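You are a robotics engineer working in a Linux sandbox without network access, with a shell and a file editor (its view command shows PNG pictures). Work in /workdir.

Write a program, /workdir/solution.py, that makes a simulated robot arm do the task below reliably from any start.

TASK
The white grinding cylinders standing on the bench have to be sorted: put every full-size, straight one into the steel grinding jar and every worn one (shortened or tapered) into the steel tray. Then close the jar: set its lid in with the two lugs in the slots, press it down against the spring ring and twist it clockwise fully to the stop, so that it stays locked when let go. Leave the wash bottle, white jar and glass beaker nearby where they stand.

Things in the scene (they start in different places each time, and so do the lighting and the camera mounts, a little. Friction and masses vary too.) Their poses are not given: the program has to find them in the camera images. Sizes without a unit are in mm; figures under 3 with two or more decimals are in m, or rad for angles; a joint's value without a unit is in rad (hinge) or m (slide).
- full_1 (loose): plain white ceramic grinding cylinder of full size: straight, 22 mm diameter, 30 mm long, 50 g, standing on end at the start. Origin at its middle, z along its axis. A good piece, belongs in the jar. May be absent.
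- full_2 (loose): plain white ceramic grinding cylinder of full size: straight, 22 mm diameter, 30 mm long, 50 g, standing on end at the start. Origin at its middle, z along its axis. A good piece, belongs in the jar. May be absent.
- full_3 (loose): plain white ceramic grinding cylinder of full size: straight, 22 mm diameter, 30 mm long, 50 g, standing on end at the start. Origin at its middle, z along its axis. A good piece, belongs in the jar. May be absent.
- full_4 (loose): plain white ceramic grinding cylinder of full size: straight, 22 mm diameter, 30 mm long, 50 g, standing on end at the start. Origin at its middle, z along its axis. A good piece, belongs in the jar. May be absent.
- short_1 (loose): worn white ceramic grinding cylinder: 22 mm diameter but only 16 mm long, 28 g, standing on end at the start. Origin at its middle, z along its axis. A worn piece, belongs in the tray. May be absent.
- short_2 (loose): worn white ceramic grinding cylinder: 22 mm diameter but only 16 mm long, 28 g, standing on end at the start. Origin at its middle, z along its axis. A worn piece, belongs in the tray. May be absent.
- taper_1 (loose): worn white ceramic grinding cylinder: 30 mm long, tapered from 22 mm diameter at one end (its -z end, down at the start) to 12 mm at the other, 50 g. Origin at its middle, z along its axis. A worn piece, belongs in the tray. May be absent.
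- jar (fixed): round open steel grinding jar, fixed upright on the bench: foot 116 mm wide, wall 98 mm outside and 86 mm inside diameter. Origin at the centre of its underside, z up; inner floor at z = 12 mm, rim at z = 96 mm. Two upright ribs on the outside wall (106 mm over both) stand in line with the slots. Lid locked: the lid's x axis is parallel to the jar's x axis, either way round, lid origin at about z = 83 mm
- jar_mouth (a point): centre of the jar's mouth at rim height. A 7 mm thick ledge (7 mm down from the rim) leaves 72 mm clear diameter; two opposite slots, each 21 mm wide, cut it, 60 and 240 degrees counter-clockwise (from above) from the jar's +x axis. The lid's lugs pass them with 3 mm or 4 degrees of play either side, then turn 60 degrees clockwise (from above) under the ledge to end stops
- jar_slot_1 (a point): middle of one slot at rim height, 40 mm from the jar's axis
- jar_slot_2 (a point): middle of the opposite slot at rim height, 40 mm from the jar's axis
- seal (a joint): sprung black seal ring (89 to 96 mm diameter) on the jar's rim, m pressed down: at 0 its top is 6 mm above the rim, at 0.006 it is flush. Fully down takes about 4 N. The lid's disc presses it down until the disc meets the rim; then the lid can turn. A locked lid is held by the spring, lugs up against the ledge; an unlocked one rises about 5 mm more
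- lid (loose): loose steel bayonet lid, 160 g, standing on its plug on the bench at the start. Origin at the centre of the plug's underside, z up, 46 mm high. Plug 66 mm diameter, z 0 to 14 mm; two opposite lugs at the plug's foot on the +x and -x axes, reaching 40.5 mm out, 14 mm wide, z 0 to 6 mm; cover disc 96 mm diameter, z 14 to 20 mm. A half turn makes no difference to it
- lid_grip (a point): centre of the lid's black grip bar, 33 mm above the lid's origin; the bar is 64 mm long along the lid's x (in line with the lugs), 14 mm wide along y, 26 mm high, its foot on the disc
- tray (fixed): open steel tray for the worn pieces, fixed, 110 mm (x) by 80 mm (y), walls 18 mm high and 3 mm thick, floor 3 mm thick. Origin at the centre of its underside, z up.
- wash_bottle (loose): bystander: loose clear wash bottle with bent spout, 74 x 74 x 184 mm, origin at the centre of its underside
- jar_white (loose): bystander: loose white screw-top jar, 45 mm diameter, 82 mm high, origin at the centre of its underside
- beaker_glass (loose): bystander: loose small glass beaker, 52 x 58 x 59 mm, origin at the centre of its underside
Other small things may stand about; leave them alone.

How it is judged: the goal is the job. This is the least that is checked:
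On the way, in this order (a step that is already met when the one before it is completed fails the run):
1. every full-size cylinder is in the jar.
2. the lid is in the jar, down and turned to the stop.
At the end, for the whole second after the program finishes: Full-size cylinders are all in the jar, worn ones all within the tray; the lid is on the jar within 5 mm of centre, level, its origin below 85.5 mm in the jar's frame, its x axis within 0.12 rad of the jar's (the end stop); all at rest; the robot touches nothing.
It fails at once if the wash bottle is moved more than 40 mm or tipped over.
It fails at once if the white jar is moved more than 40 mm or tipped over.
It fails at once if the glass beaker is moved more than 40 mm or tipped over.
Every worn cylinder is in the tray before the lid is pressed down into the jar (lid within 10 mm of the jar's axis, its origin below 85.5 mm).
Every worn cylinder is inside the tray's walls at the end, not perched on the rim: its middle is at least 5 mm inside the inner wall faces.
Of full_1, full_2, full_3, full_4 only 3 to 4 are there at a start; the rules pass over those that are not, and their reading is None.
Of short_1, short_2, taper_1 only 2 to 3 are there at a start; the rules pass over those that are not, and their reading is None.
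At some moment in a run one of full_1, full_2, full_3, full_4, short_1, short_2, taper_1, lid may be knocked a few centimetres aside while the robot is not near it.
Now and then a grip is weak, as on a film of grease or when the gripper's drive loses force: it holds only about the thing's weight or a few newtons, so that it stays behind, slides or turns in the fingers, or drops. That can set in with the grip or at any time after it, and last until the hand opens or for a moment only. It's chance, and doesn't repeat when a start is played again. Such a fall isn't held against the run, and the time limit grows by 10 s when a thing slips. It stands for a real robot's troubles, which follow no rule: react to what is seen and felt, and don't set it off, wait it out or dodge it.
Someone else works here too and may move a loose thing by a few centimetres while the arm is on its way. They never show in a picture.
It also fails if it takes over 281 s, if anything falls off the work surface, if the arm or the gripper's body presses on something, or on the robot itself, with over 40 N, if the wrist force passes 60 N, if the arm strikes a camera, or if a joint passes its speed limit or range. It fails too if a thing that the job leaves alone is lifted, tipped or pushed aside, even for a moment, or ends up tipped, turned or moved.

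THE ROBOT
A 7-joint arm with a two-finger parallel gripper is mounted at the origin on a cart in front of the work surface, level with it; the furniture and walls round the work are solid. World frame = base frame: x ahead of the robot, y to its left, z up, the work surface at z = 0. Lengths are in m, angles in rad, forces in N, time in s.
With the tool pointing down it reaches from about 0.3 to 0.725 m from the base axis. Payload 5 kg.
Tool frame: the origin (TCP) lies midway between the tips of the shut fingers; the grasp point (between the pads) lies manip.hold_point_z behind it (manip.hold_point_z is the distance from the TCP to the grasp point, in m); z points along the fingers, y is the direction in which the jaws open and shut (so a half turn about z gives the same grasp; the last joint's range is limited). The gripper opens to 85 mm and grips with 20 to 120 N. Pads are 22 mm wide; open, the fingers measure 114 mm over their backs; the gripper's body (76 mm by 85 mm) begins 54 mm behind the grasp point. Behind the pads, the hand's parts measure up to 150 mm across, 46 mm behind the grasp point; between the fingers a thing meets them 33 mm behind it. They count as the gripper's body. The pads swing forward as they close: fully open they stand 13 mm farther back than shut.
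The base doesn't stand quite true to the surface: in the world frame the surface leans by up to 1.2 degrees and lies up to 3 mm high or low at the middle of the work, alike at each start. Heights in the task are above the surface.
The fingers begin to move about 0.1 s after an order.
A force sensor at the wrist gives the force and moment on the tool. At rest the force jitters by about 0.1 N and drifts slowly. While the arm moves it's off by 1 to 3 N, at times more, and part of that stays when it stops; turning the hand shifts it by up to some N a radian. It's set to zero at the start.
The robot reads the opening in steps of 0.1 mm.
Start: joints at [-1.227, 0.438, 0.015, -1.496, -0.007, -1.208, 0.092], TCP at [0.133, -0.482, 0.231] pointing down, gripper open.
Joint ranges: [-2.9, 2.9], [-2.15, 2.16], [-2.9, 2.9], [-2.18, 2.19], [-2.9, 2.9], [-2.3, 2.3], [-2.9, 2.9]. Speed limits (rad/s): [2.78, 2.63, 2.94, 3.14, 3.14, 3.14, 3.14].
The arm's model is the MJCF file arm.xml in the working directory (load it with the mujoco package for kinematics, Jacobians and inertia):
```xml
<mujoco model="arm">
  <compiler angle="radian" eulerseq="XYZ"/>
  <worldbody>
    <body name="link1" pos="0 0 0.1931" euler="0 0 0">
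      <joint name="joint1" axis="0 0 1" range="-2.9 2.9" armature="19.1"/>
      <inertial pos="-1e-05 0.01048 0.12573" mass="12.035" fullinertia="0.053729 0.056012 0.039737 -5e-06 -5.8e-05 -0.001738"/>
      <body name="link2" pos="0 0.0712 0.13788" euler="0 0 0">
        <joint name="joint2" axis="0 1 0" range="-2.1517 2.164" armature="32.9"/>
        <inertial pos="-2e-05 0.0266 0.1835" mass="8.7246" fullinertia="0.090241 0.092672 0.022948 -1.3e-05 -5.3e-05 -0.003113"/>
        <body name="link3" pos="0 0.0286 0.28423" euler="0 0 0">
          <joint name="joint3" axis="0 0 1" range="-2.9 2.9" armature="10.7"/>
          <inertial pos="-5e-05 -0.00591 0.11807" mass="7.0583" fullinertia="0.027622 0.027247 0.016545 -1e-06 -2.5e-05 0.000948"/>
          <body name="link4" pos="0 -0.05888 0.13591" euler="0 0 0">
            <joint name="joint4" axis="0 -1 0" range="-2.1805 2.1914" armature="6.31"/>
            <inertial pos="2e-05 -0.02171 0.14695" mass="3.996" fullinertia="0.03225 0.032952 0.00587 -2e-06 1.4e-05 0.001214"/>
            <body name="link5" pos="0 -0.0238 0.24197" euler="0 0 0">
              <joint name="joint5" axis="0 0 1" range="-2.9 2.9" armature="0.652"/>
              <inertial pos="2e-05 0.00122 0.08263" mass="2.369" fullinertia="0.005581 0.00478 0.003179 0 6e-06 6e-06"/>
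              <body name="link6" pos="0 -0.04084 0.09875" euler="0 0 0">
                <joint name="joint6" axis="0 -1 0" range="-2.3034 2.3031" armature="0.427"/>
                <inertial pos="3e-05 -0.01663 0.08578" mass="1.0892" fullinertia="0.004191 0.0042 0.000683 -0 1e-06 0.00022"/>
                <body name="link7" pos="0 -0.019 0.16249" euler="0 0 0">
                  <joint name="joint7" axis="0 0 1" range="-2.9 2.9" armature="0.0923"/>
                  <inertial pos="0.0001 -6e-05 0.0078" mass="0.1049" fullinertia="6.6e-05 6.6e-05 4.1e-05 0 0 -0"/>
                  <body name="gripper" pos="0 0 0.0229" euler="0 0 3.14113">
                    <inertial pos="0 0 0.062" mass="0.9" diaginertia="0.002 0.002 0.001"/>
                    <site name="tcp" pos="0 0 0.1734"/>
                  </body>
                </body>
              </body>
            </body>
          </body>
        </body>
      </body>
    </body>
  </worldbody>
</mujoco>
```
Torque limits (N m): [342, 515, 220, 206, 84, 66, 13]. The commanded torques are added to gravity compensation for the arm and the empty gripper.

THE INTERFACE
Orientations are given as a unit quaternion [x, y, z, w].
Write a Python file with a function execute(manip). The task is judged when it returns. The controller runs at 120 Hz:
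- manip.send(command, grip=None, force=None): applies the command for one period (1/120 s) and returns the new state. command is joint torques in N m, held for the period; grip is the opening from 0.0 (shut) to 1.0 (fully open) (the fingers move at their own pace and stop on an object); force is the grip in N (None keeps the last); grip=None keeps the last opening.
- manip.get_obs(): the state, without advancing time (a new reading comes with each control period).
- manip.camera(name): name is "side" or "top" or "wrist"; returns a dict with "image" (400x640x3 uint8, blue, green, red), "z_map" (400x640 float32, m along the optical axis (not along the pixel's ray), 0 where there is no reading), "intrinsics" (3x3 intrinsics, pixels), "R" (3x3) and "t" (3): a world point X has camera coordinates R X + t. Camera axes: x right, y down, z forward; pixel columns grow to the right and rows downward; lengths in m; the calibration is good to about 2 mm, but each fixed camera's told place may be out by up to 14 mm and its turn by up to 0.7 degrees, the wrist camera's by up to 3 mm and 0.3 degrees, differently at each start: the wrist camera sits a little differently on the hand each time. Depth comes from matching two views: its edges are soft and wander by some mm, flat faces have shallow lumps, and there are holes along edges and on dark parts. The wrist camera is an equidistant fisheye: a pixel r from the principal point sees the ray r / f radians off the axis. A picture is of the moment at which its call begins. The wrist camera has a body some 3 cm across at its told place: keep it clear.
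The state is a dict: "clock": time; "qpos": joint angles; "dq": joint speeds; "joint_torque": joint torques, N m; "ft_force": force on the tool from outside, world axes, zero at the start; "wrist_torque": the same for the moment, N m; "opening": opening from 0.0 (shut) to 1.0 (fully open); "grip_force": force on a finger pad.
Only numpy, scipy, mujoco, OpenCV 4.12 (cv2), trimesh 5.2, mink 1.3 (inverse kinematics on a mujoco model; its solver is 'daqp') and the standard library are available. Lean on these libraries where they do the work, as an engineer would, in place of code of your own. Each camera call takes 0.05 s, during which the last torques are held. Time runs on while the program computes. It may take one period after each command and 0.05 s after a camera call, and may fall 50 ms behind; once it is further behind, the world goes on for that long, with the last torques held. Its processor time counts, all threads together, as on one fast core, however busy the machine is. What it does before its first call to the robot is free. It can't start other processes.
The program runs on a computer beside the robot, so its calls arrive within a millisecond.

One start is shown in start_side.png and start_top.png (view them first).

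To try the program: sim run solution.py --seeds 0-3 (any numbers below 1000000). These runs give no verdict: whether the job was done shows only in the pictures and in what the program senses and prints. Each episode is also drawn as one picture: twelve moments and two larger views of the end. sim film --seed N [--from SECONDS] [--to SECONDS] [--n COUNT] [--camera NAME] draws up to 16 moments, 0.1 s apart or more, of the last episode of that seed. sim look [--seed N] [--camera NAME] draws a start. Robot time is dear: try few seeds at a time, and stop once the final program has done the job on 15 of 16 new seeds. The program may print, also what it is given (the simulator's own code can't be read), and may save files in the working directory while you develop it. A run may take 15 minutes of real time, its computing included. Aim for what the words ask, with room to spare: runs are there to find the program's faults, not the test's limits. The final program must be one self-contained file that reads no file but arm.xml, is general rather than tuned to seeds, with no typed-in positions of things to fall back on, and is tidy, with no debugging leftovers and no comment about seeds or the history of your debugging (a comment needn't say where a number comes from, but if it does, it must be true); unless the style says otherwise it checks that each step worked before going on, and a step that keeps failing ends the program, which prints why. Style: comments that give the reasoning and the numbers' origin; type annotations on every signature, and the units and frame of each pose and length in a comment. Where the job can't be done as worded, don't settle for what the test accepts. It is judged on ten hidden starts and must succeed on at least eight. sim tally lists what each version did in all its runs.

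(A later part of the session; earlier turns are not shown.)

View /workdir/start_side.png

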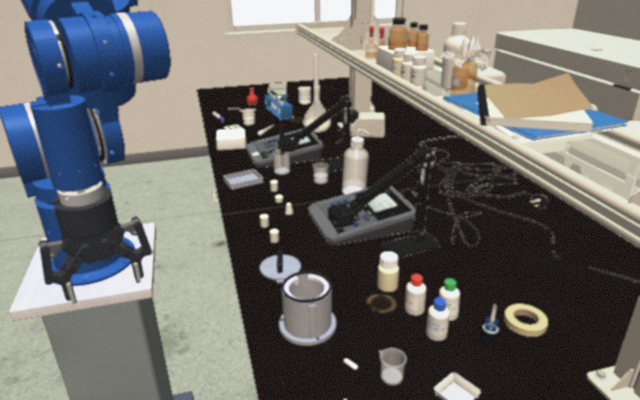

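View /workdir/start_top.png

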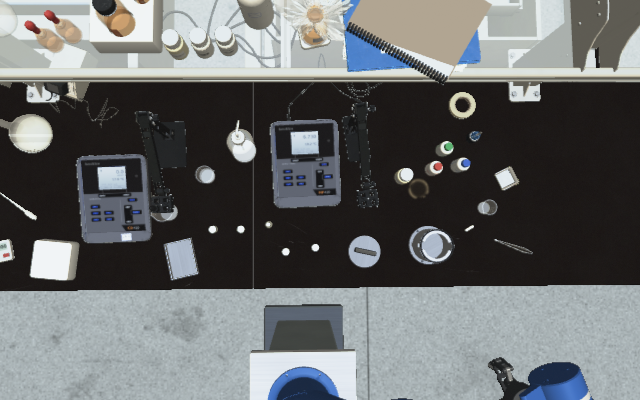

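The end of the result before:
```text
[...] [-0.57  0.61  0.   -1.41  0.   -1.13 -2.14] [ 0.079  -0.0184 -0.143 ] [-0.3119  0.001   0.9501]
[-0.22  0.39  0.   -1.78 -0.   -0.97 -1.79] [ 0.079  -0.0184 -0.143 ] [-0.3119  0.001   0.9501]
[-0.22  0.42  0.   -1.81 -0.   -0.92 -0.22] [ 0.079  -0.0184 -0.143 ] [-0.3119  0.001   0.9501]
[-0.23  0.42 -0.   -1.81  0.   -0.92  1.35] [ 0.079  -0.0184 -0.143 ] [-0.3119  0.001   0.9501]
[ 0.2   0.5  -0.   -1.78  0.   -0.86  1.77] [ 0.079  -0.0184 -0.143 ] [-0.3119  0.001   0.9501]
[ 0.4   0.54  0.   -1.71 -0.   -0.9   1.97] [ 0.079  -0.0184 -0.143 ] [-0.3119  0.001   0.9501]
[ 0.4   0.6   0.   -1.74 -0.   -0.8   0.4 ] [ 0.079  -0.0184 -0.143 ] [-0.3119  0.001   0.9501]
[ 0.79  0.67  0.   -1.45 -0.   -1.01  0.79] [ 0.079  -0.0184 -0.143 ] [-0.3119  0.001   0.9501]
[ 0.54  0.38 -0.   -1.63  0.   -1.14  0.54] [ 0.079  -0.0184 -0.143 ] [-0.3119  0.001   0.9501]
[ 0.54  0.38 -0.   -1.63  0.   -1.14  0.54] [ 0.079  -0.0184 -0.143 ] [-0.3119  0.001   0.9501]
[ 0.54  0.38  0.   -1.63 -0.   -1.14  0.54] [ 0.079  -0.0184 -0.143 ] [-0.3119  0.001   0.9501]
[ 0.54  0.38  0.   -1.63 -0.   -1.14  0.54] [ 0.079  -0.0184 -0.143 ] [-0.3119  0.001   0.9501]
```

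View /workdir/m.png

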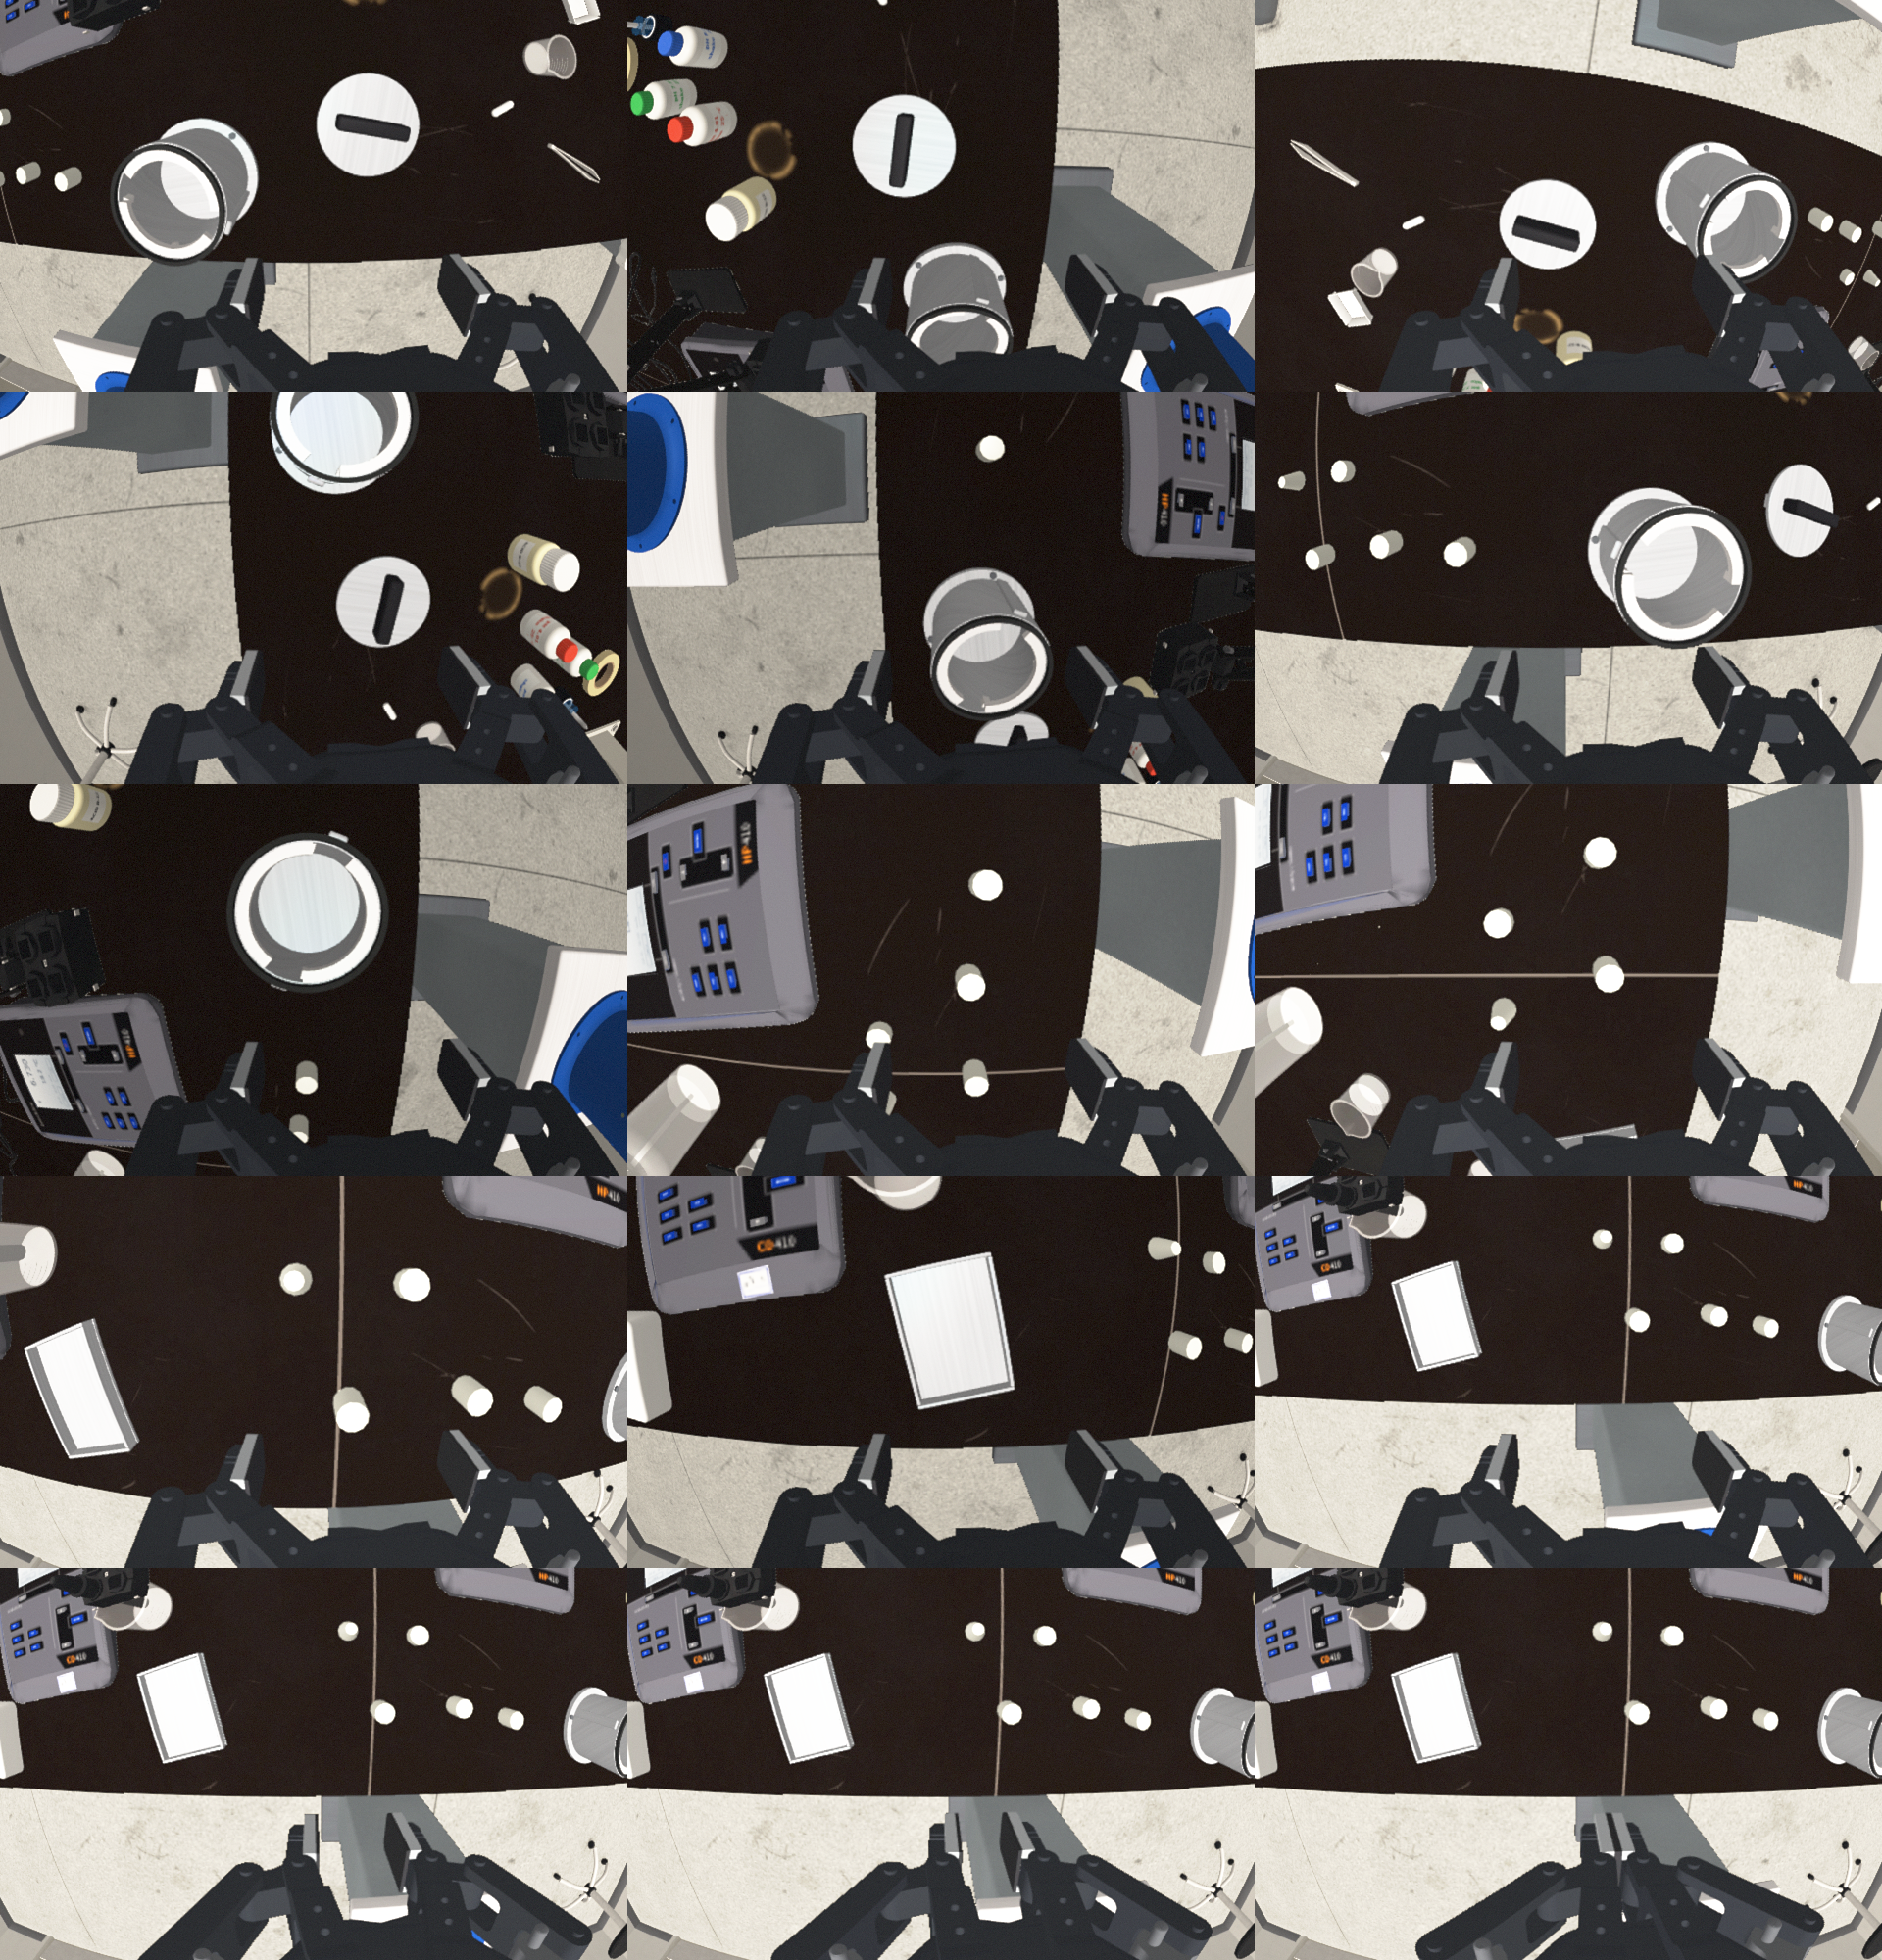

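```bash
cd /workdir; cat > dev/v3.py <<'E'
import pickle,glob,cv2,numpy as np
np.set_printoptions(precision=4,suppress=True,linewidth=200)
d=pickle.load(open(sorted(glob.glob('dev/cap1_*'))[-1],'rb'))
def cloud(c):
    K=c['intrinsics'];z=c['z_map']
    v,u=np.mgrid[:400,:640];x=(u-K[0,2])/K[0,0];y=(v-K[1,2])/K[1,1]
    r=np.hypot(x,y);s=np.tan(r)/r;x=x*s;y=y*s
    return (np.dstack([x*z,y*z,z])-c['t'])@c['R']
for c in d['w']:
    P=cloud(c);m=(c['z_map']>0)&(abs(P[...,2])<.02)&(c['image'].max(2)<60)&(np.linalg.norm(P[...,:2]-c['fk'][0][:2],axis=2)<.25)
    Q=P[m]
    for _ in range(3):
        A=np.c_[Q[:,0]-.45,Q[:,1],np.ones(len(Q))];s=np.linalg.lstsq(A,Q[:,2],rcond=None)[0];r=A@s-Q[:,2];Q=Q[abs(r)<2.5*r.std()]
    print(s,r.std(),Q.mean(0), c['image'][m].mean(0))
rows=[]
for i,(u,v),hi in((6,(160,20),.11),(1,(130,50),.055),(9,(250,60),.04),(10,(180,50),.04)):
    c=d['w'][i];P=cloud(c)
    h=cv2.applyColorMap(np.clip((P[...,2]+.01)/(hi+.01)*255,0,255).astype('u1'),cv2.COLORMAP_TURBO);h[c['z_map']==0]=0
    rows.append(np.hstack([c['image'][v:v+210,u:u+320],h[v:v+210,u:u+320]]))
cv2.imwrite('m.png',cv2.resize(np.vstack(rows),None,fx=2.3,fy=2.3,interpolation=cv2.INTER_NEAREST))
L=d['log'];
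for j in range(7):
    v=L[:,15+j];m=abs(v)>.05;m[1:]&=np.diff(L[:,0])<.01
    a=np.gradient(np.convolve(v,np.ones(5)/5,'same'))*120
    if m.sum()>20: print(j,np.linalg.lstsq(np.c_[np.sign(v),v,a,np.ones(len(v))][m],L[m,22+j],rcond=None)[0])
print(L[-200:,15:22].std(0),L[-200:,8:15].std(0)*1e3,L[-200:,36:42].std(0))
E
python dev/v3.py
```

View /workdir/m.png

```text
[-0.0018  0.01    0.0055] 0.000749850004657095 [ 0.4936 -0.348   0.0019] [19.3256 23.0245 31.5266]
[0.0035 0.0087 0.0051] 0.0007521657358233921 [ 0.4978 -0.363   0.0021] [17.7936 21.5384 29.674 ]
[0.0028 0.0038 0.0035] 0.0007268707583369761 [ 0.4639 -0.367   0.0021] [24.0729 28.4437 38.4918]
[-0.0031  0.0047  0.0038] 0.0007368046656142401 [ 0.4932 -0.3361  0.0021] [16.5457 20.2459 28.3879]
[-0.0032  0.0045  0.004 ] 0.0007688204591853762 [ 0.4736 -0.1082  0.0035] [14.5562 17.7127 25.487 ]
[-0.0018  0.0099  0.0048] 0.0007374435088722047 [ 0.4786 -0.1064  0.0037] [20.9012 24.8133 33.8125]
[0.0037 0.0086 0.0048] 0.0007322067146107395 [ 0.4882 -0.1532  0.0036] [14.3919 17.6367 24.9703]
[0.0035 0.0086 0.0042] 0.0006913956498615994 [0.4748 0.0337 0.0046] [21.2379 25.2436 34.5953]
[0.0035 0.0088 0.004 ] 0.0006839413307753656 [0.4932 0.137  0.0053] [24.8998 29.1522 39.5071]
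[-0.0018  0.0098  0.0039] 0.0006564309044965675 [0.4957 0.1597 0.0054] [25.2814 29.3787 39.7118]
[-0.0015  0.01    0.0031] 0.0007046652898699314 [0.4568 0.3467 0.0065] [18.7958 22.0568 30.7477]
[-0.0019  0.0101  0.0037] 0.0008063066039785152 [0.4739 0.1945 0.0056] [24.8482 28.8805 39.0958]
[-0.0019  0.01    0.0037] 0.0008122319993863844 [0.4738 0.1947 0.0056] [25.4781 29.5722 39.9505]
[-0.0017  0.01    0.0037] 0.0008055650851685865 [0.4742 0.1942 0.0056] [25.4979 29.5995 39.9703]
[-0.0019  0.0101  0.0037] 0.000800429546187568 [0.4741 0.1943 0.0056] [25.6247 29.7432 40.1705]
0 [18.3308 20.4298 21.0107  0.1227]
1 [38.3609 37.5844 35.9287 -0.0938]
3 [12.4268  7.1263  6.542  -0.1253]
5 [ 5.0421  1.0604  0.4203 -0.0238]
6 [ 0.8494  0.3765  0.0946 -0.0005]
[0.0007 0.0008 0.0003 0.0003 0.0003 0.0003 0.0003] [0.1254 0.0574 0.0013 0.0014 0.0011 0.0011 0.001 ] [0.0658 0.0603 0.0705 0.0075 0.0071 0.007 ]
```

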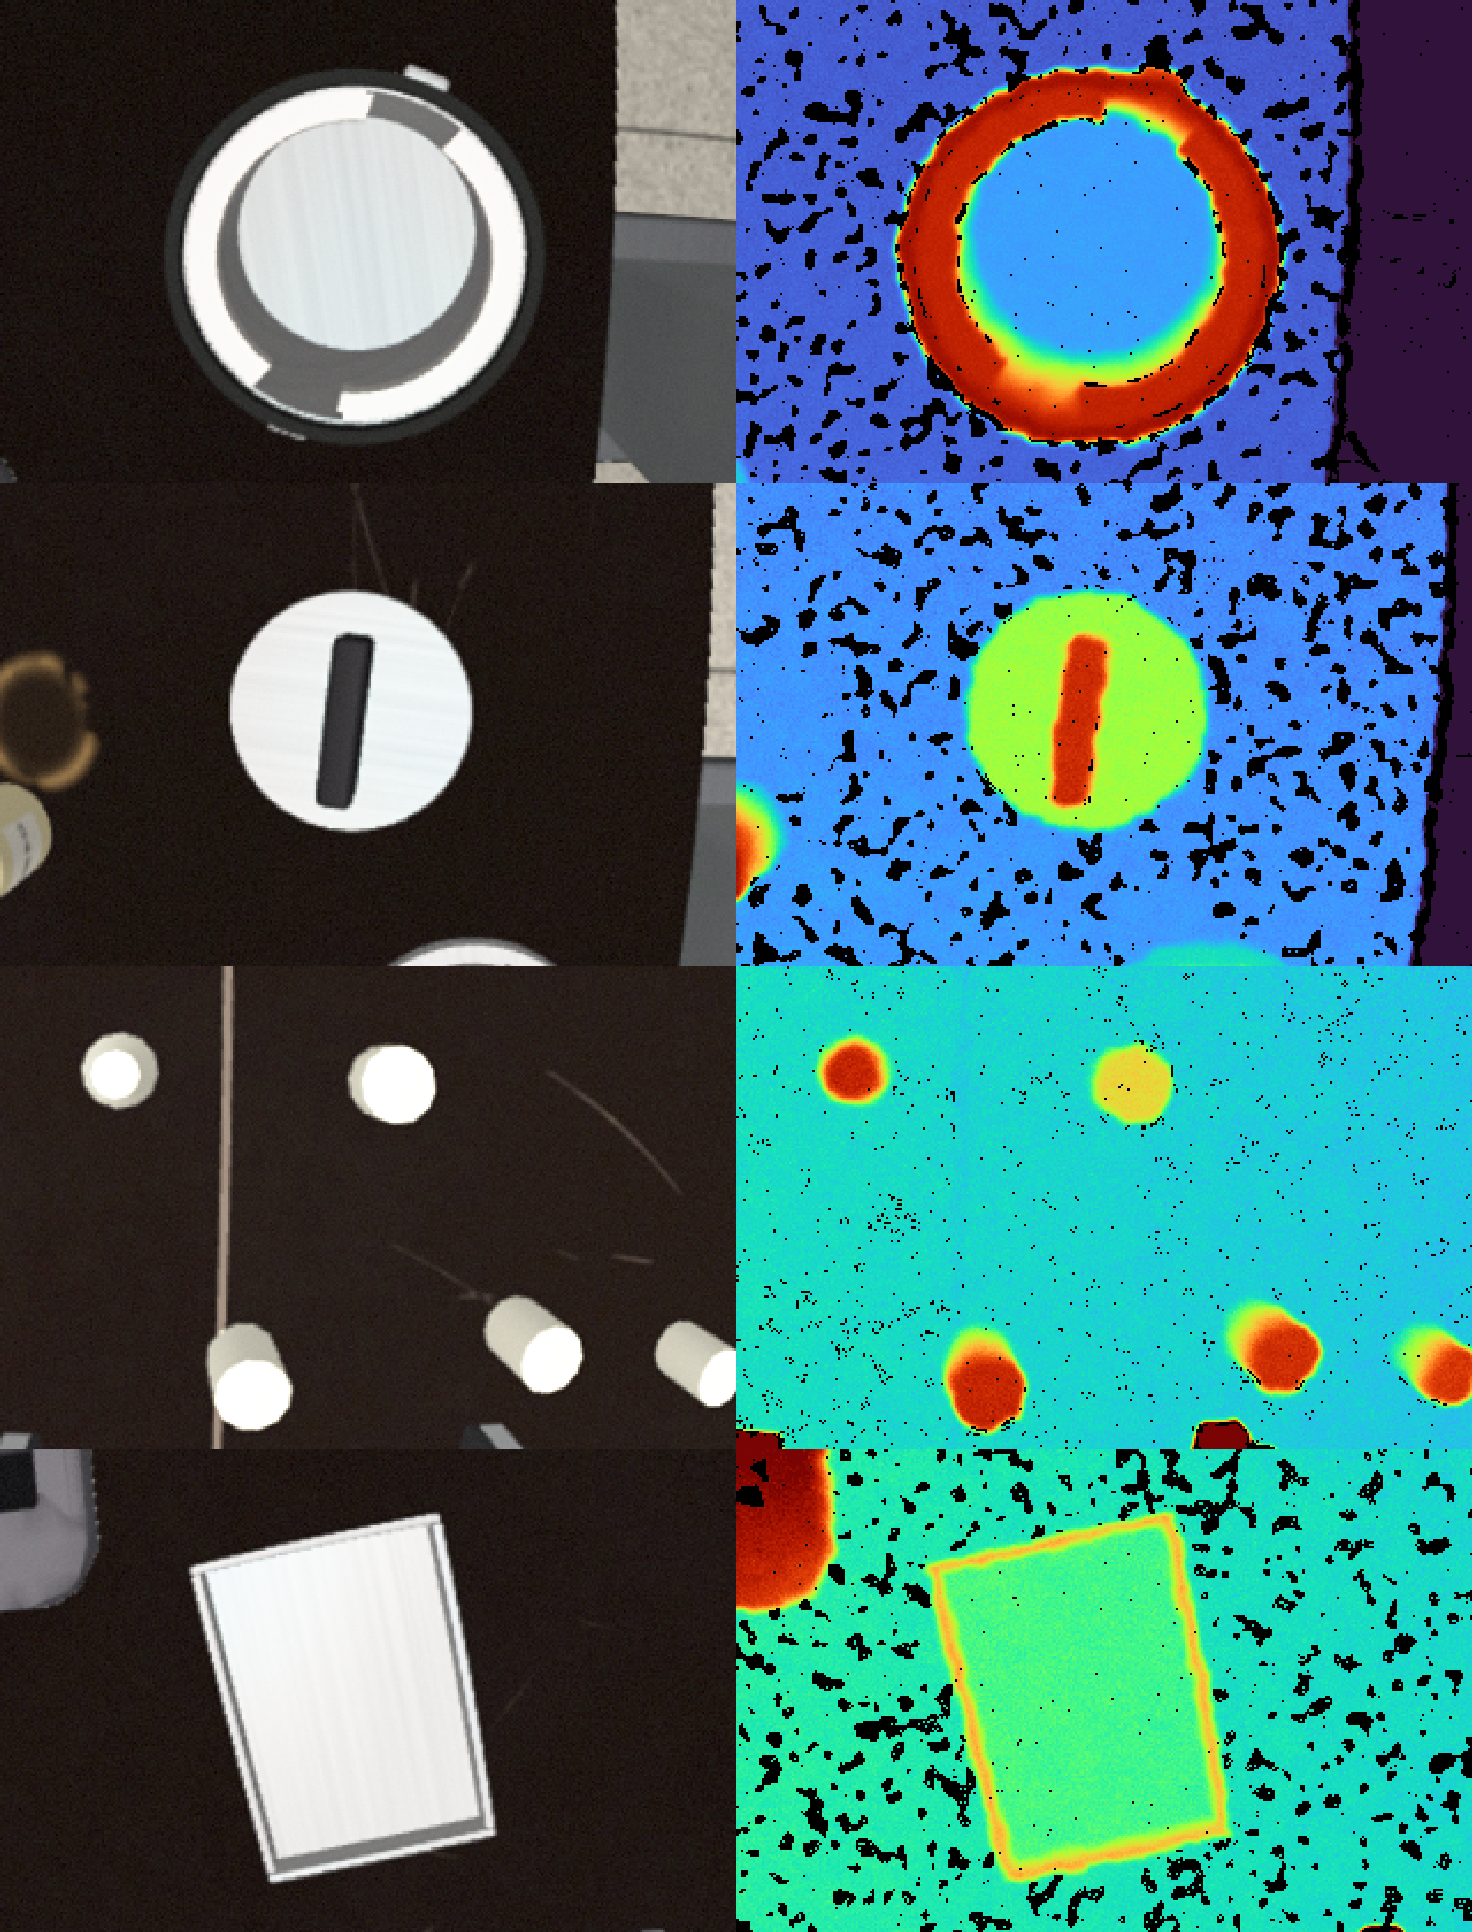

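```bash
cd /workdir; cat > solution.py <<'E'
"""Sort the grinding cylinders into the jar and the tray, then lock the jar's bayonet lid.

The top camera only says roughly where to look. Everything that is touched is measured with
the wrist camera just beforehand, and every approach stops on the wrist force.

Units are m, rad, N and s. Unless a comment says otherwise, points and poses are in the *bench
frame*: the world frame tilted and shifted so that z = 0 is the measured work surface. A *pose*
of the tool is [x, y, z, yaw, tilt_x, tilt_y]: the TCP, the heading of the tool's x axis (not
wrapped, so that it also tells where the last joint is) and a rotation vector that leans the
tool away from straight down.
"""
from __future__ import annotations

from dataclasses import dataclass
from functools import cache
from typing import Any, Callable, Iterator

import cv2
import mink
import mujoco
import numpy as np
from scipy.optimize import least_squares
from scipy.spatial.transform import Rotation

Array = np.ndarray

# Sizes from the task description (m); heights are above each thing's underside.
PIECE_RADIUS = 0.011
PIECE_SHAPES = {"full": (0.030, 0.011), "short": (0.016, 0.011), "taper": (0.030, 0.006)}  # length, far radius
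JAR_RADIUS, JAR_FLOOR, JAR_RIM, SEAL_TOP = 0.049, 0.012, 0.096, 0.102
MOUTH_RADIUS, SEAL_INNER_RADIUS, SLOT_WIDTH = 0.036, 0.0445, 0.021
LOCK_TURN = np.radians(60)  # clockwise, from the slots to the stops
DISC_RADIUS, DISC_TOP, LID_TOP = 0.048, 0.020, 0.046
BAR_LENGTH, BAR_WIDTH = 0.064, 0.014
LID_DOWN = 0.082  # height of the lid's origin with its disc on the rim: 96 - 14 mm
TRAY_HALF = np.array([0.055, 0.040])
TRAY_WALL, TRAY_FLOOR, TRAY_TOP = 0.003, 0.003, 0.018
MAX_OPENING = 0.085
REACH = (0.30, 0.725)  # from the base axis, tool down
DT = 1 / 120

BRIGHT = 100  # grey level between the black bench and bar (about 30 to 60) and steel or ceramic
CELL = 0.001  # grid of the wrist camera's height maps; a pixel covers 0.7 to 0.9 mm of bench
LOOK_HEIGHT = 0.15  # TCP height for overviews, well above the jar
HOVER_HEIGHT = 0.065  # lowest TCP height for travel: clears the lid's bar, the tallest loose part
TIP_GAP = 0.0045  # fingertips above what they grasp from: the camera's height may be 3 mm out


class Failure(Exception):
    """A step keeps failing, so the program ends."""


class Setback(Exception):
    """One attempt went wrong; look again and retry."""


# ---------------------------------------------------------------------------------- geometry

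def make_pose(xy: Array, z: float, yaw: float) -> Array:
    """Pose of the tool pointing straight down."""
    return np.array([xy[0], xy[1], z, yaw, 0.0, 0.0])


def at_height(pose: Array, z: float) -> Array:
    """The same pose with the TCP at height z."""
    return np.r_[pose[:2], z, pose[3:]]


def heading(yaw: float) -> Array:
    """Horizontal unit vector (x, y)."""
    return np.array([np.cos(yaw), np.sin(yaw)])


def spin(yaw: float) -> Array:
    """Rotation matrix about z."""
    return Rotation.from_rotvec([0.0, 0.0, yaw]).as_matrix()


def lean_to(normal: Array) -> Rotation:
    """Smallest rotation that takes z to the normal."""
    return Rotation.align_vectors([normal], [[0.0, 0.0, 1.0]])[0]


def wrap(angle: float, period: float = 2 * np.pi) -> float:
    """The angle brought within half a period of zero."""
    return (angle + period / 2) % period - period / 2


def tool_axes(pose: Array) -> Array:
    """The tool's axes as columns."""
    return Rotation.from_rotvec([pose[4], pose[5], 0.0]).as_matrix() @ spin(pose[3]) * [1, -1, -1]


def pose_from_axes(tcp: Array, axes: Array, near_yaw: float) -> Array:
    """Inverse of tool_axes, with the yaw taken within half a turn of near_yaw."""
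    lean = lean_to(-axes[:, 2])
    x_axis = lean.inv().apply(axes[:, 0])
    yaw = near_yaw + wrap(np.arctan2(x_axis[1], x_axis[0]) - near_yaw)
    return np.r_[tcp, yaw, lean.as_rotvec()[:2]]


def usable_yaws(xy: Array, yaw: float, period: float, turn: float = 0.0) -> list[float]:
    """Those of yaw + k * period that the last joint reaches at xy, with a clockwise turn to spare."""
    # The last joint (range +-2.9) is at zero when the yaw is about the bearing of the TCP, plus
    # 0.1 for the arm's sideways offset.
    middle, span = np.arctan2(xy[1], xy[0]) + 0.1, 2.75
    yaws = yaw + period * np.arange(np.ceil((middle - span + turn - yaw) / period),
                                    np.floor((middle + span - yaw) / period) + 1)
    return [float(y) for y in yaws]


def in_reach(xy: Array) -> Array:
    """Whether the tool can point down at each (x, y)."""
    radius = np.linalg.norm(xy, axis=-1)
    return (radius > REACH[0]) & (radius < REACH[1])


def fit_plane(points: Array) -> tuple[Array, Array]:
    """A point on, and the upward normal of, the plane through most of the points."""
    points = points[::max(1, len(points) // 5000)]
    kept = points
    for _ in range(4):
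        middle = kept.mean(axis=0)
        normal = np.linalg.eigh(np.cov(kept.T))[1][:, 0]
        distance = np.abs((points - middle) @ normal)
        kept = points[distance <= 3.5 * np.median(distance)]  # about 2.4 sigma
    return middle, normal * np.sign(normal[2])


def thin_out(points: Array, spacing: float) -> Array:
    """One point for each cube of that size."""
    cubes = np.floor(points / spacing).astype(np.int64) @ np.array([1 << 40, 1 << 20, 1])
    return points[np.unique(cubes, return_index=True)[1]]


def square_grid(half: float, cell: float) -> Array:
    """(n, n, 2) offsets from the middle of a square; the first index runs along x."""
    steps = np.arange(-round(half / cell), round(half / cell) + 1) * cell
    return np.stack(np.meshgrid(steps, steps, indexing="ij"), axis=-1)


def clearance(pose: Array, obstacles: Array, width: float, load: float = 0.0) -> float:
    """Least distance from obstacle points to the hand, open by width, holding a load of that radius."""
    local = (obstacles - pose[:3]) @ tool_axes(pose)
    x, y, behind = local[:, 0], local[:, 1], -local[:, 2]
    side, half = np.abs(y), width / 2
    # Boxes in the tool frame that run on up the arm: (x from, x to, y measure, y from, y to, start
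    # behind the TCP). They follow the gripper's data and the camera's told place.
    boxes = [(-0.011, 0.011, side, half, half + 0.012, 0.0),  # pads
             (-0.018, 0.018, side, 0.0, half + 0.030, 0.036),  # finger joints
             (-0.020, 0.020, side, 0.0, 0.075, 0.052),  # linkage
             (-0.040, 0.040, side, 0.0, 0.043, 0.072),  # body
             (0.040, 0.096, y, -0.035, 0.0, 0.126),  # camera
             (-0.065, 0.065, side, 0.0, 0.065, 0.170)]  # wrist
    if load:
        boxes.append((-load, load, side, 0.0, load, -0.025))  # a load that has slid hangs this low
    least = np.inf
    for x0, x1, across, y0, y1, start in boxes:
        squared = ((x - np.clip(x, x0, x1)) ** 2 + (across - np.clip(across, y0, y1)) ** 2
                   + np.maximum(start - behind, 0.0) ** 2)
        least = min(least, squared.min(initial=np.inf))
    return float(np.sqrt(least))


# --------------------------------------------------------------------------------------- arm

class Arm:
    """Stiff tracking of tool poses: mink for the joint angles, computed torque to follow them."""

    # Joint friction (N m, N m s/rad), from torques logged in free motion; the viscous parts of
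    # joints 3 and 5, which hardly move, are guessed from their neighbours.
    COULOMB = np.array([18.3, 38.4, 15.0, 12.4, 4.5, 4.8, 0.85])
    VISCOUS = np.array([20.0, 37.0, 8.0, 7.0, 1.0, 1.0, 0.38])
    # Loop bandwidth (rad/s), higher in the light wrist, where friction would cost millimetres.
    BANDWIDTH = np.array([30.0, 30.0, 30.0, 35.0, 45.0, 45.0, 45.0])
    TORQUE_LIMIT = 0.7 * np.array([342, 515, 220, 206, 84, 66, 13])  # the rest is for gravity
    BUMP = 20.0  # N: well above the force sensor's drift, well below the 40 N allowed

    def __init__(self, manip: Any) -> None:
        self.manip = manip
        self.model = mujoco.MjModel.from_xml_path("arm.xml")
        self.model.opt.gravity[:] = 0.0  # the robot compensates gravity itself
        self.data = mujoco.MjData(self.model)
        self.reference = mink.Configuration(self.model)
        self.tool_task = mink.FrameTask("tcp", "site", position_cost=1.0, orientation_cost=0.5)
        # The spare freedom keeps the elbow upright (joint 3 at zero).
        self.elbow_task = mink.PostureTask(self.model, cost=0.05 * np.eye(7)[2], gain=0.02)
        self.elbow_task.set_target(np.zeros(7))
        self.limits = [mink.ConfigurationLimit(self.model)]
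        self.bench_axes, self.bench_origin = np.eye(3), np.zeros(3)  # bench frame in the world frame
        self.opening, self.grip_force = 1.0, 30.0
        self.state = manip.get_obs()
        self.restart()

    @property
    def width(self) -> float:
        """Gap between the pads (m)."""
        return self.state["opening"] * MAX_OPENING

    @property
    def force(self) -> Array:
        """Force on the tool (N); the bench frame's lean of about a degree doesn't matter here."""
        return self.state["ft_force"]

    def tool_in_world(self) -> tuple[Array, Array]:
        """Measured TCP and tool axes in the world frame."""
        self.data.qpos[:] = self.state["qpos"]
        mujoco.mj_kinematics(self.model, self.data)
        return self.data.site("tcp").xpos.copy(), self.data.site("tcp").xmat.reshape(3, 3).copy()

    def restart(self) -> None:
        """Make the place where the arm is its target."""
        tcp, axes = self.tool_in_world()
        joints = self.state["qpos"]
        self.pose = pose_from_axes((tcp - self.bench_origin) @ self.bench_axes, self.bench_axes.T @ axes,
                                   joints[0] - joints[6])
        self.reference.update(joints)
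        self.speed, self.integral = np.zeros(7), np.zeros(7)

    def step(self, pose: Array) -> None:
        """One control period towards the pose."""
        before = self.reference.q
        self.tool_task.set_target(mink.SE3.from_rotation_and_translation(
            mink.SO3.from_matrix(self.bench_axes @ tool_axes(pose)),
            self.bench_origin + self.bench_axes @ pose[:3]))
        speed = mink.solve_ik(self.reference, [self.tool_task, self.elbow_task], DT, "daqp",
                              damping=1e-6, limits=self.limits)
        speed /= max(1.0, np.abs(speed).max() / 2.2)  # the lowest joint speed limit is 2.63 rad/s
        self.reference.integrate_inplace(speed, DT)

        error, w = before - self.state["qpos"], self.BANDWIDTH
        self.integral = np.clip(self.integral + 6.0 * error * DT, -0.003, 0.003)
        self.data.qpos[:], self.data.qvel[:] = self.state["qpos"], self.state["dq"]
        self.data.qacc[:] = (np.clip((speed - self.speed) / DT, -10.0, 10.0) + w * w * (error + self.integral)
                             + 1.6 * w * ((speed + self.speed) / 2 - self.state["dq"]))
        mujoco.mj_inverse(self.model, self.data)
        # A little less than the measured friction, so that it is never overcompensated.
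        friction = 0.9 * (self.COULOMB * np.tanh(speed / 0.004) + self.VISCOUS * speed)
        self.pose, self.speed = pose, speed
        self.send(np.clip(self.data.qfrc_inverse + friction, -self.TORQUE_LIMIT, self.TORQUE_LIMIT))

    def send(self, torque: Array) -> None:
        """Apply joint torques (N m) and the current gripper order for one period."""
        self.state = self.manip.send(torque, self.opening, self.grip_force)

    def hold(self, duration: float) -> None:
        """Stay at the target."""
        for _ in range(round(duration / DT)):
            self.step(self.pose)

    def rest(self) -> None:
        """Leave the arm to its joint friction, which holds it still while the program computes."""
        self.integral[:] = 0.0
        self.send(np.zeros(7))

    def follow(self, path: Callable[[float], Array], duration: float, ramp: float,
               stop: Callable[[], bool] | None = None) -> bool:
        """Follow path(0..1), taking duration plus one smooth speed ramp. True if stop() cut it short."""
        total = max(duration, ramp) + ramp
        times = np.arange(DT / 2, total, DT)
        rate = np.sin(np.pi / 2 * np.clip(np.minimum(times, total - times) / ramp, 0.0, 1.0)) ** 2
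        start_force = self.force
        for fraction in np.cumsum(rate) / rate.sum():
            self.step(path(fraction))
            stopped = stop is not None and stop()
            if stopped or np.linalg.norm(self.force) > max(self.BUMP, np.linalg.norm(start_force) + 12.0):
                self.halt(ramp if stopped and np.abs(self.speed[:6]).max() > 0.25 else 0.0)
                if not stopped:
                    raise Setback("the hand met something unexpected")
                return True
        self.hold(0.08)
        self.rest()
        return False

    def halt(self, braking_time: float) -> None:
        """Stop where the arm is now."""
        self.restart()
        self.hold(0.15)
        self.restart()
        self.rest()

    def move(self, goal: Array, speed: float = 0.3, stop: Callable[[], bool] | None = None) -> bool:
        """Move straight to a pose at speed (m/s) or less. True if stop() cut it short."""
        start, change = self.pose, goal - self.pose
        if np.abs(change).max() < 2e-4:
            return False
        duration = max(np.linalg.norm(change[:3]) / speed, abs(change[3]) / 1.6, np.linalg.norm(change[4:]) / 0.5)
        return self.follow(lambda s: start + s * change, duration, 0.3, stop)

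    def lower(self, z: float, speed: float, limit: float) -> bool:
        """Go straight down to height z. True if an upward force over limit (N) stopped it sooner."""
        zero = self.force[2]  # the sensor drifts, so only changes count
        return self.move(at_height(self.pose, z), speed, lambda: self.force[2] - zero > limit)

    def order_grip(self, width: float, force: float = 30.0) -> None:
        """Start the fingers towards a gap (m) with a force (N)."""
        self.opening, self.grip_force = width / MAX_OPENING, force

    def grip(self, width: float, force: float = 30.0) -> None:
        """Move the fingers and wait until they have stopped."""
        self.order_grip(width, force)
        self.hold(0.2)  # they start 0.1 s after the order
        for _ in range(20):
            before = self.width
            self.hold(0.1)
            if abs(self.width - before) < 0.00025:
                break
        self.rest()


# -------------------------------------------------------------------------------- perception

@cache
def pixel_rays(fx: float, fy: float, cx: float, cy: float, fisheye: bool) -> Array:
    """(400, 640, 3) ray of each pixel in the camera frame, scaled to unit depth."""
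    rows, columns = np.mgrid[:400, :640]
    x, y = (columns - cx) / fx, (rows - cy) / fy
    angle = np.hypot(x, y) + 1e-9
    scale = np.tan(angle) / angle if fisheye else 1.0
    return np.dstack([x * scale, y * scale, np.ones_like(x)]).astype(np.float32)


class View:
    """A picture with a point in the bench frame for each pixel."""

    def __init__(self, shot: dict, axes: Array, position: Array, fisheye: bool) -> None:
        """axes (as columns) and position are the camera's."""
        self.axes, self.position, self.fisheye = axes, position, fisheye
        self.intrinsics = k = shot["intrinsics"]
        self.grey = cv2.cvtColor(shot["image"], cv2.COLOR_BGR2GRAY)
        depth = cv2.medianBlur(shot["z_map"], 3)
        rays = pixel_rays(k[0, 0], k[1, 1], k[0, 2], k[1, 2], fisheye)
        self.points = cv2.transform(rays * depth[..., None], np.c_[axes, position])
        self.valid = depth > 0

    def hide_hand(self, pose: Array, reach: float) -> None:
        """Drop the pixels of the hand at that pose, down to reach (m) past the TCP, and their fringe."""
        axes = tool_axes(pose)
        local = cv2.transform(self.points, np.c_[axes.T, -pose[:3] @ axes])
        hand = self.valid & (np.abs(local[..., 0]) < 0.045) & (np.abs(local[..., 1]) < 0.085) & (local[..., 2] < reach)
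        self.valid &= cv2.dilate(hand.astype(np.uint8), np.ones((11, 11), np.uint8)) == 0

    def near(self, xy: Array, radius: float) -> Array:
        """Mask of the pixels with a point within radius of xy, measured horizontally."""
        return self.valid & (np.hypot(self.points[..., 0] - xy[0], self.points[..., 1] - xy[1]) < radius)

    def sample(self, image: Array, points: Array) -> Array:
        """Values of a per-pixel image where an (n, m, 3) grid of points appears."""
        local = (points - self.position) @ self.axes
        flat = local[..., :2] / local[..., 2:]
        if self.fisheye:
            radius = np.linalg.norm(flat, axis=-1, keepdims=True) + 1e-9
            flat *= np.arctan(radius) / radius
        pixels = flat * np.diag(self.intrinsics)[:2] + self.intrinsics[:2, 2]
        return cv2.remap(image.astype(np.float32), pixels.astype(np.float32), None, cv2.INTER_LINEAR)

    def bench_plane(self, mask: Array) -> tuple[Array, Array]:
        """Point and normal of the black work surface among the masked pixels."""
        points = self.points[mask & (self.grey < BRIGHT) & (np.abs(self.points[..., 2]) < 0.035)]
        if len(points) < 1000:
            raise Failure("the work surface is not in view")
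        return fit_plane(points)

    def height_map(self, xy: Array, half: float) -> Array:
        """Height of the bright things on square_grid(half, CELL) about xy; zero elsewhere."""
        n = round(half / CELL)
        points = self.points[self.near(xy, 1.42 * half) & (self.grey > BRIGHT)]
        cells = np.rint((points[:, :2] - xy) / CELL).astype(int) + n
        inside = ((cells >= 0) & (cells <= 2 * n)).all(axis=1)
        heights = np.zeros((2 * n + 1, 2 * n + 1), np.float32)
        np.maximum.at(heights, tuple(cells[inside].T), points[inside, 2])
        return cv2.morphologyEx(heights, cv2.MORPH_CLOSE, np.ones((3, 3), np.uint8))


@dataclass
class Overview:
    """Rough places (x, y) from the top camera, which may be some 30 mm out."""
    jar: Array
    lid: Array
    tray: Array
    specks: list[Array]  # bright spots the size of a piece
    tall: Array  # (n, 3) points on tall things


def read_overview(view: View) -> Overview:
    """Find the jar by its ring of height, and the lid, tray and pieces by their bright outlines."""
    middle, normal = view.bench_plane(view.near(np.zeros(2), 0.9))
    above = (view.points - middle) @ normal
    cell = 0.003  # about one pixel
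    grid = square_grid(0.8, cell)
    grid = grid[len(grid) // 2:]  # ahead of the robot
    surface = middle[2] - (grid - middle[:2]) @ normal[:2] / normal[2]

    def rectified(image: Array, level: float) -> Array:
        return view.sample(image, np.dstack([grid, surface + level]))

    def best_match(image: Array, templates: list[Array]) -> Array:
        pad = len(templates[0]) // 2
        padded = np.pad(image.astype(np.float32), pad)
        misfit = np.min([cv2.matchTemplate(padded, t.astype(np.float32), cv2.TM_SQDIFF) for t in templates], axis=0)
        return grid[np.unravel_index(np.argmin(np.where(in_reach(grid), misfit, np.inf)), misfit.shape)]

    height = np.where(view.valid, above, 0.0)
    patch = square_grid(0.069, cell)
    radius = np.linalg.norm(patch, axis=-1)
    turned = [np.abs(patch @ spin(yaw)[:2, :2]) for yaw in np.arange(0, np.pi, np.pi / 18)]
    low_bright = rectified((view.grey > BRIGHT) & (np.abs(height) < 0.04), 0.015)
    jar = best_match(rectified(height > 0.05, JAR_RIM), [(radius > 0.030) & (radius < JAR_RADIUS + 0.003)])
    tray = best_match(low_bright, [(t < TRAY_HALF).all(axis=-1) for t in turned])
    lid = best_match(low_bright, [(radius < DISC_RADIUS) & ~(t < [BAR_LENGTH / 2, BAR_WIDTH / 2]).all(axis=-1)
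                                  for t in turned])

    # A piece is a lone bright blob, 16 to 35 mm each way with its side and the blur.
    _, _, stats, centres = cv2.connectedComponentsWithStats(
        cv2.morphologyEx((rectified(view.grey, 0.015) > BRIGHT).astype(np.uint8), cv2.MORPH_OPEN, np.ones((4, 4))))
    specks = []
    for (_, _, columns, rows, _), (column, row) in zip(stats, centres):
        index = (round(row), round(column))
        if (0.016 < cell * min(rows, columns) and cell * max(rows, columns) < 0.042
                and low_bright[index] > 0.5 and in_reach(grid[index])):
            specks.append(grid[index])

    # The arm itself stands short of the bench's front edge.
    on_bench = view.valid & (view.grey < BRIGHT) & (np.abs(above) < 0.005)
    tall = view.valid & (above > 0.055) & (view.points[..., 0] > np.percentile(view.points[on_bench, 0], 2))
    # This camera's soft depth rounds the tops off by up to 20 mm.
    points = np.c_[view.points[tall, :2], above[tall] + 0.02]
    return Overview(jar, lid, tray, specks, thin_out(points[np.linalg.norm(points[:, :2], axis=1) < 0.9], 0.01))


def locate_jar(view: View, guess: Array) -> Array:
    """Rough (x, y) of the jar's axis from the depth of its rim."""
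    rim = view.points[view.near(guess, 0.09) & (np.abs(view.points[..., 2] - JAR_RIM) < 0.012), :2]
    if len(rim) < 500:
        raise Failure("the jar is not where the top camera showed it")
    return least_squares(lambda c: np.linalg.norm(rim[::5] - c, axis=1) - (MOUTH_RADIUS + JAR_RADIUS) / 2,
                         np.median(rim, axis=0), loss="cauchy", f_scale=0.005).x


def measure_jar(view: View, guess: Array) -> tuple[Array, float]:
    """(x, y) of the jar's axis and the heading of its slots, from a view down the axis.

    The ledge is bright between the grey wall and the black seal, and the picture's edges are
    truer than the depth's, so a drawing of the ledge is aligned with the picture.
    """
    cell = 0.0005
    grid = square_grid(0.055, cell)
    radius = np.linalg.norm(grid, axis=-1)
    picture = view.sample(view.grey, np.dstack([grid + guess, np.full(radius.shape, JAR_RIM)]))
    # Two opposite dark gaps: the phase of the second harmonic round the ledge.
    ledge = np.abs(radius - 0.040) < 0.002
    phases = np.exp(2j * np.arctan2(grid[ledge, 1], grid[ledge, 0]))
    slot = np.angle(((picture[ledge].mean() - picture[ledge]) * phases).sum()) / 2
    drawing = np.where((radius > MOUTH_RADIUS) & (np.abs(grid @ heading(slot + np.pi / 2)) > SLOT_WIDTH / 2), 1.0, 0.4)
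    drawing[radius > SEAL_INNER_RADIUS] = 0.15
    try:
        match, warp = cv2.findTransformECC(
            drawing.astype(np.float32), picture, np.eye(2, 3, dtype=np.float32), cv2.MOTION_EUCLIDEAN,
            (cv2.TERM_CRITERIA_COUNT | cv2.TERM_CRITERIA_EPS, 40, 1e-5),
            ((radius > MOUTH_RADIUS - 0.003) & (radius < SEAL_INNER_RADIUS + 0.003)).astype(np.uint8), 5)
    except cv2.error:
        match, warp = 0.0, None
    if match < 0.6:
        raise Failure("the jar's ledge and slots can't be made out")
    middle = len(grid) // 2
    shift = (warp @ [middle, middle, 1.0] - middle)[::-1] * cell  # image columns run along y
    return guess + shift, slot - np.arctan2(warp[1, 0], warp[0, 0])


def misfit(heights: Array, cells: Array, offsets: Array, expected: Array) -> Array:
    """Mean height error (m) of a model, given as heights at cell offsets, put at each of the cells.

    Errors are capped at 5 mm, so a neighbour touching the thing costs little.
    """
    stride = np.array([heights.shape[1], 1])
    seen = heights.take((cells @ stride)[:, None] + offsets @ stride, mode="clip")
    return np.minimum(np.abs(seen - expected), 0.005).mean(axis=1)


def measure_tray(view: View, guess: Array) -> tuple[Array, float]:
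    """(x, y) of the tray's middle and the heading of its long side, from the height of its walls."""
    half = 0.13
    heights = view.height_map(guess, half)
    # The soft depth takes some 2 mm off the thin walls; widening them lets a coarse search hit them.
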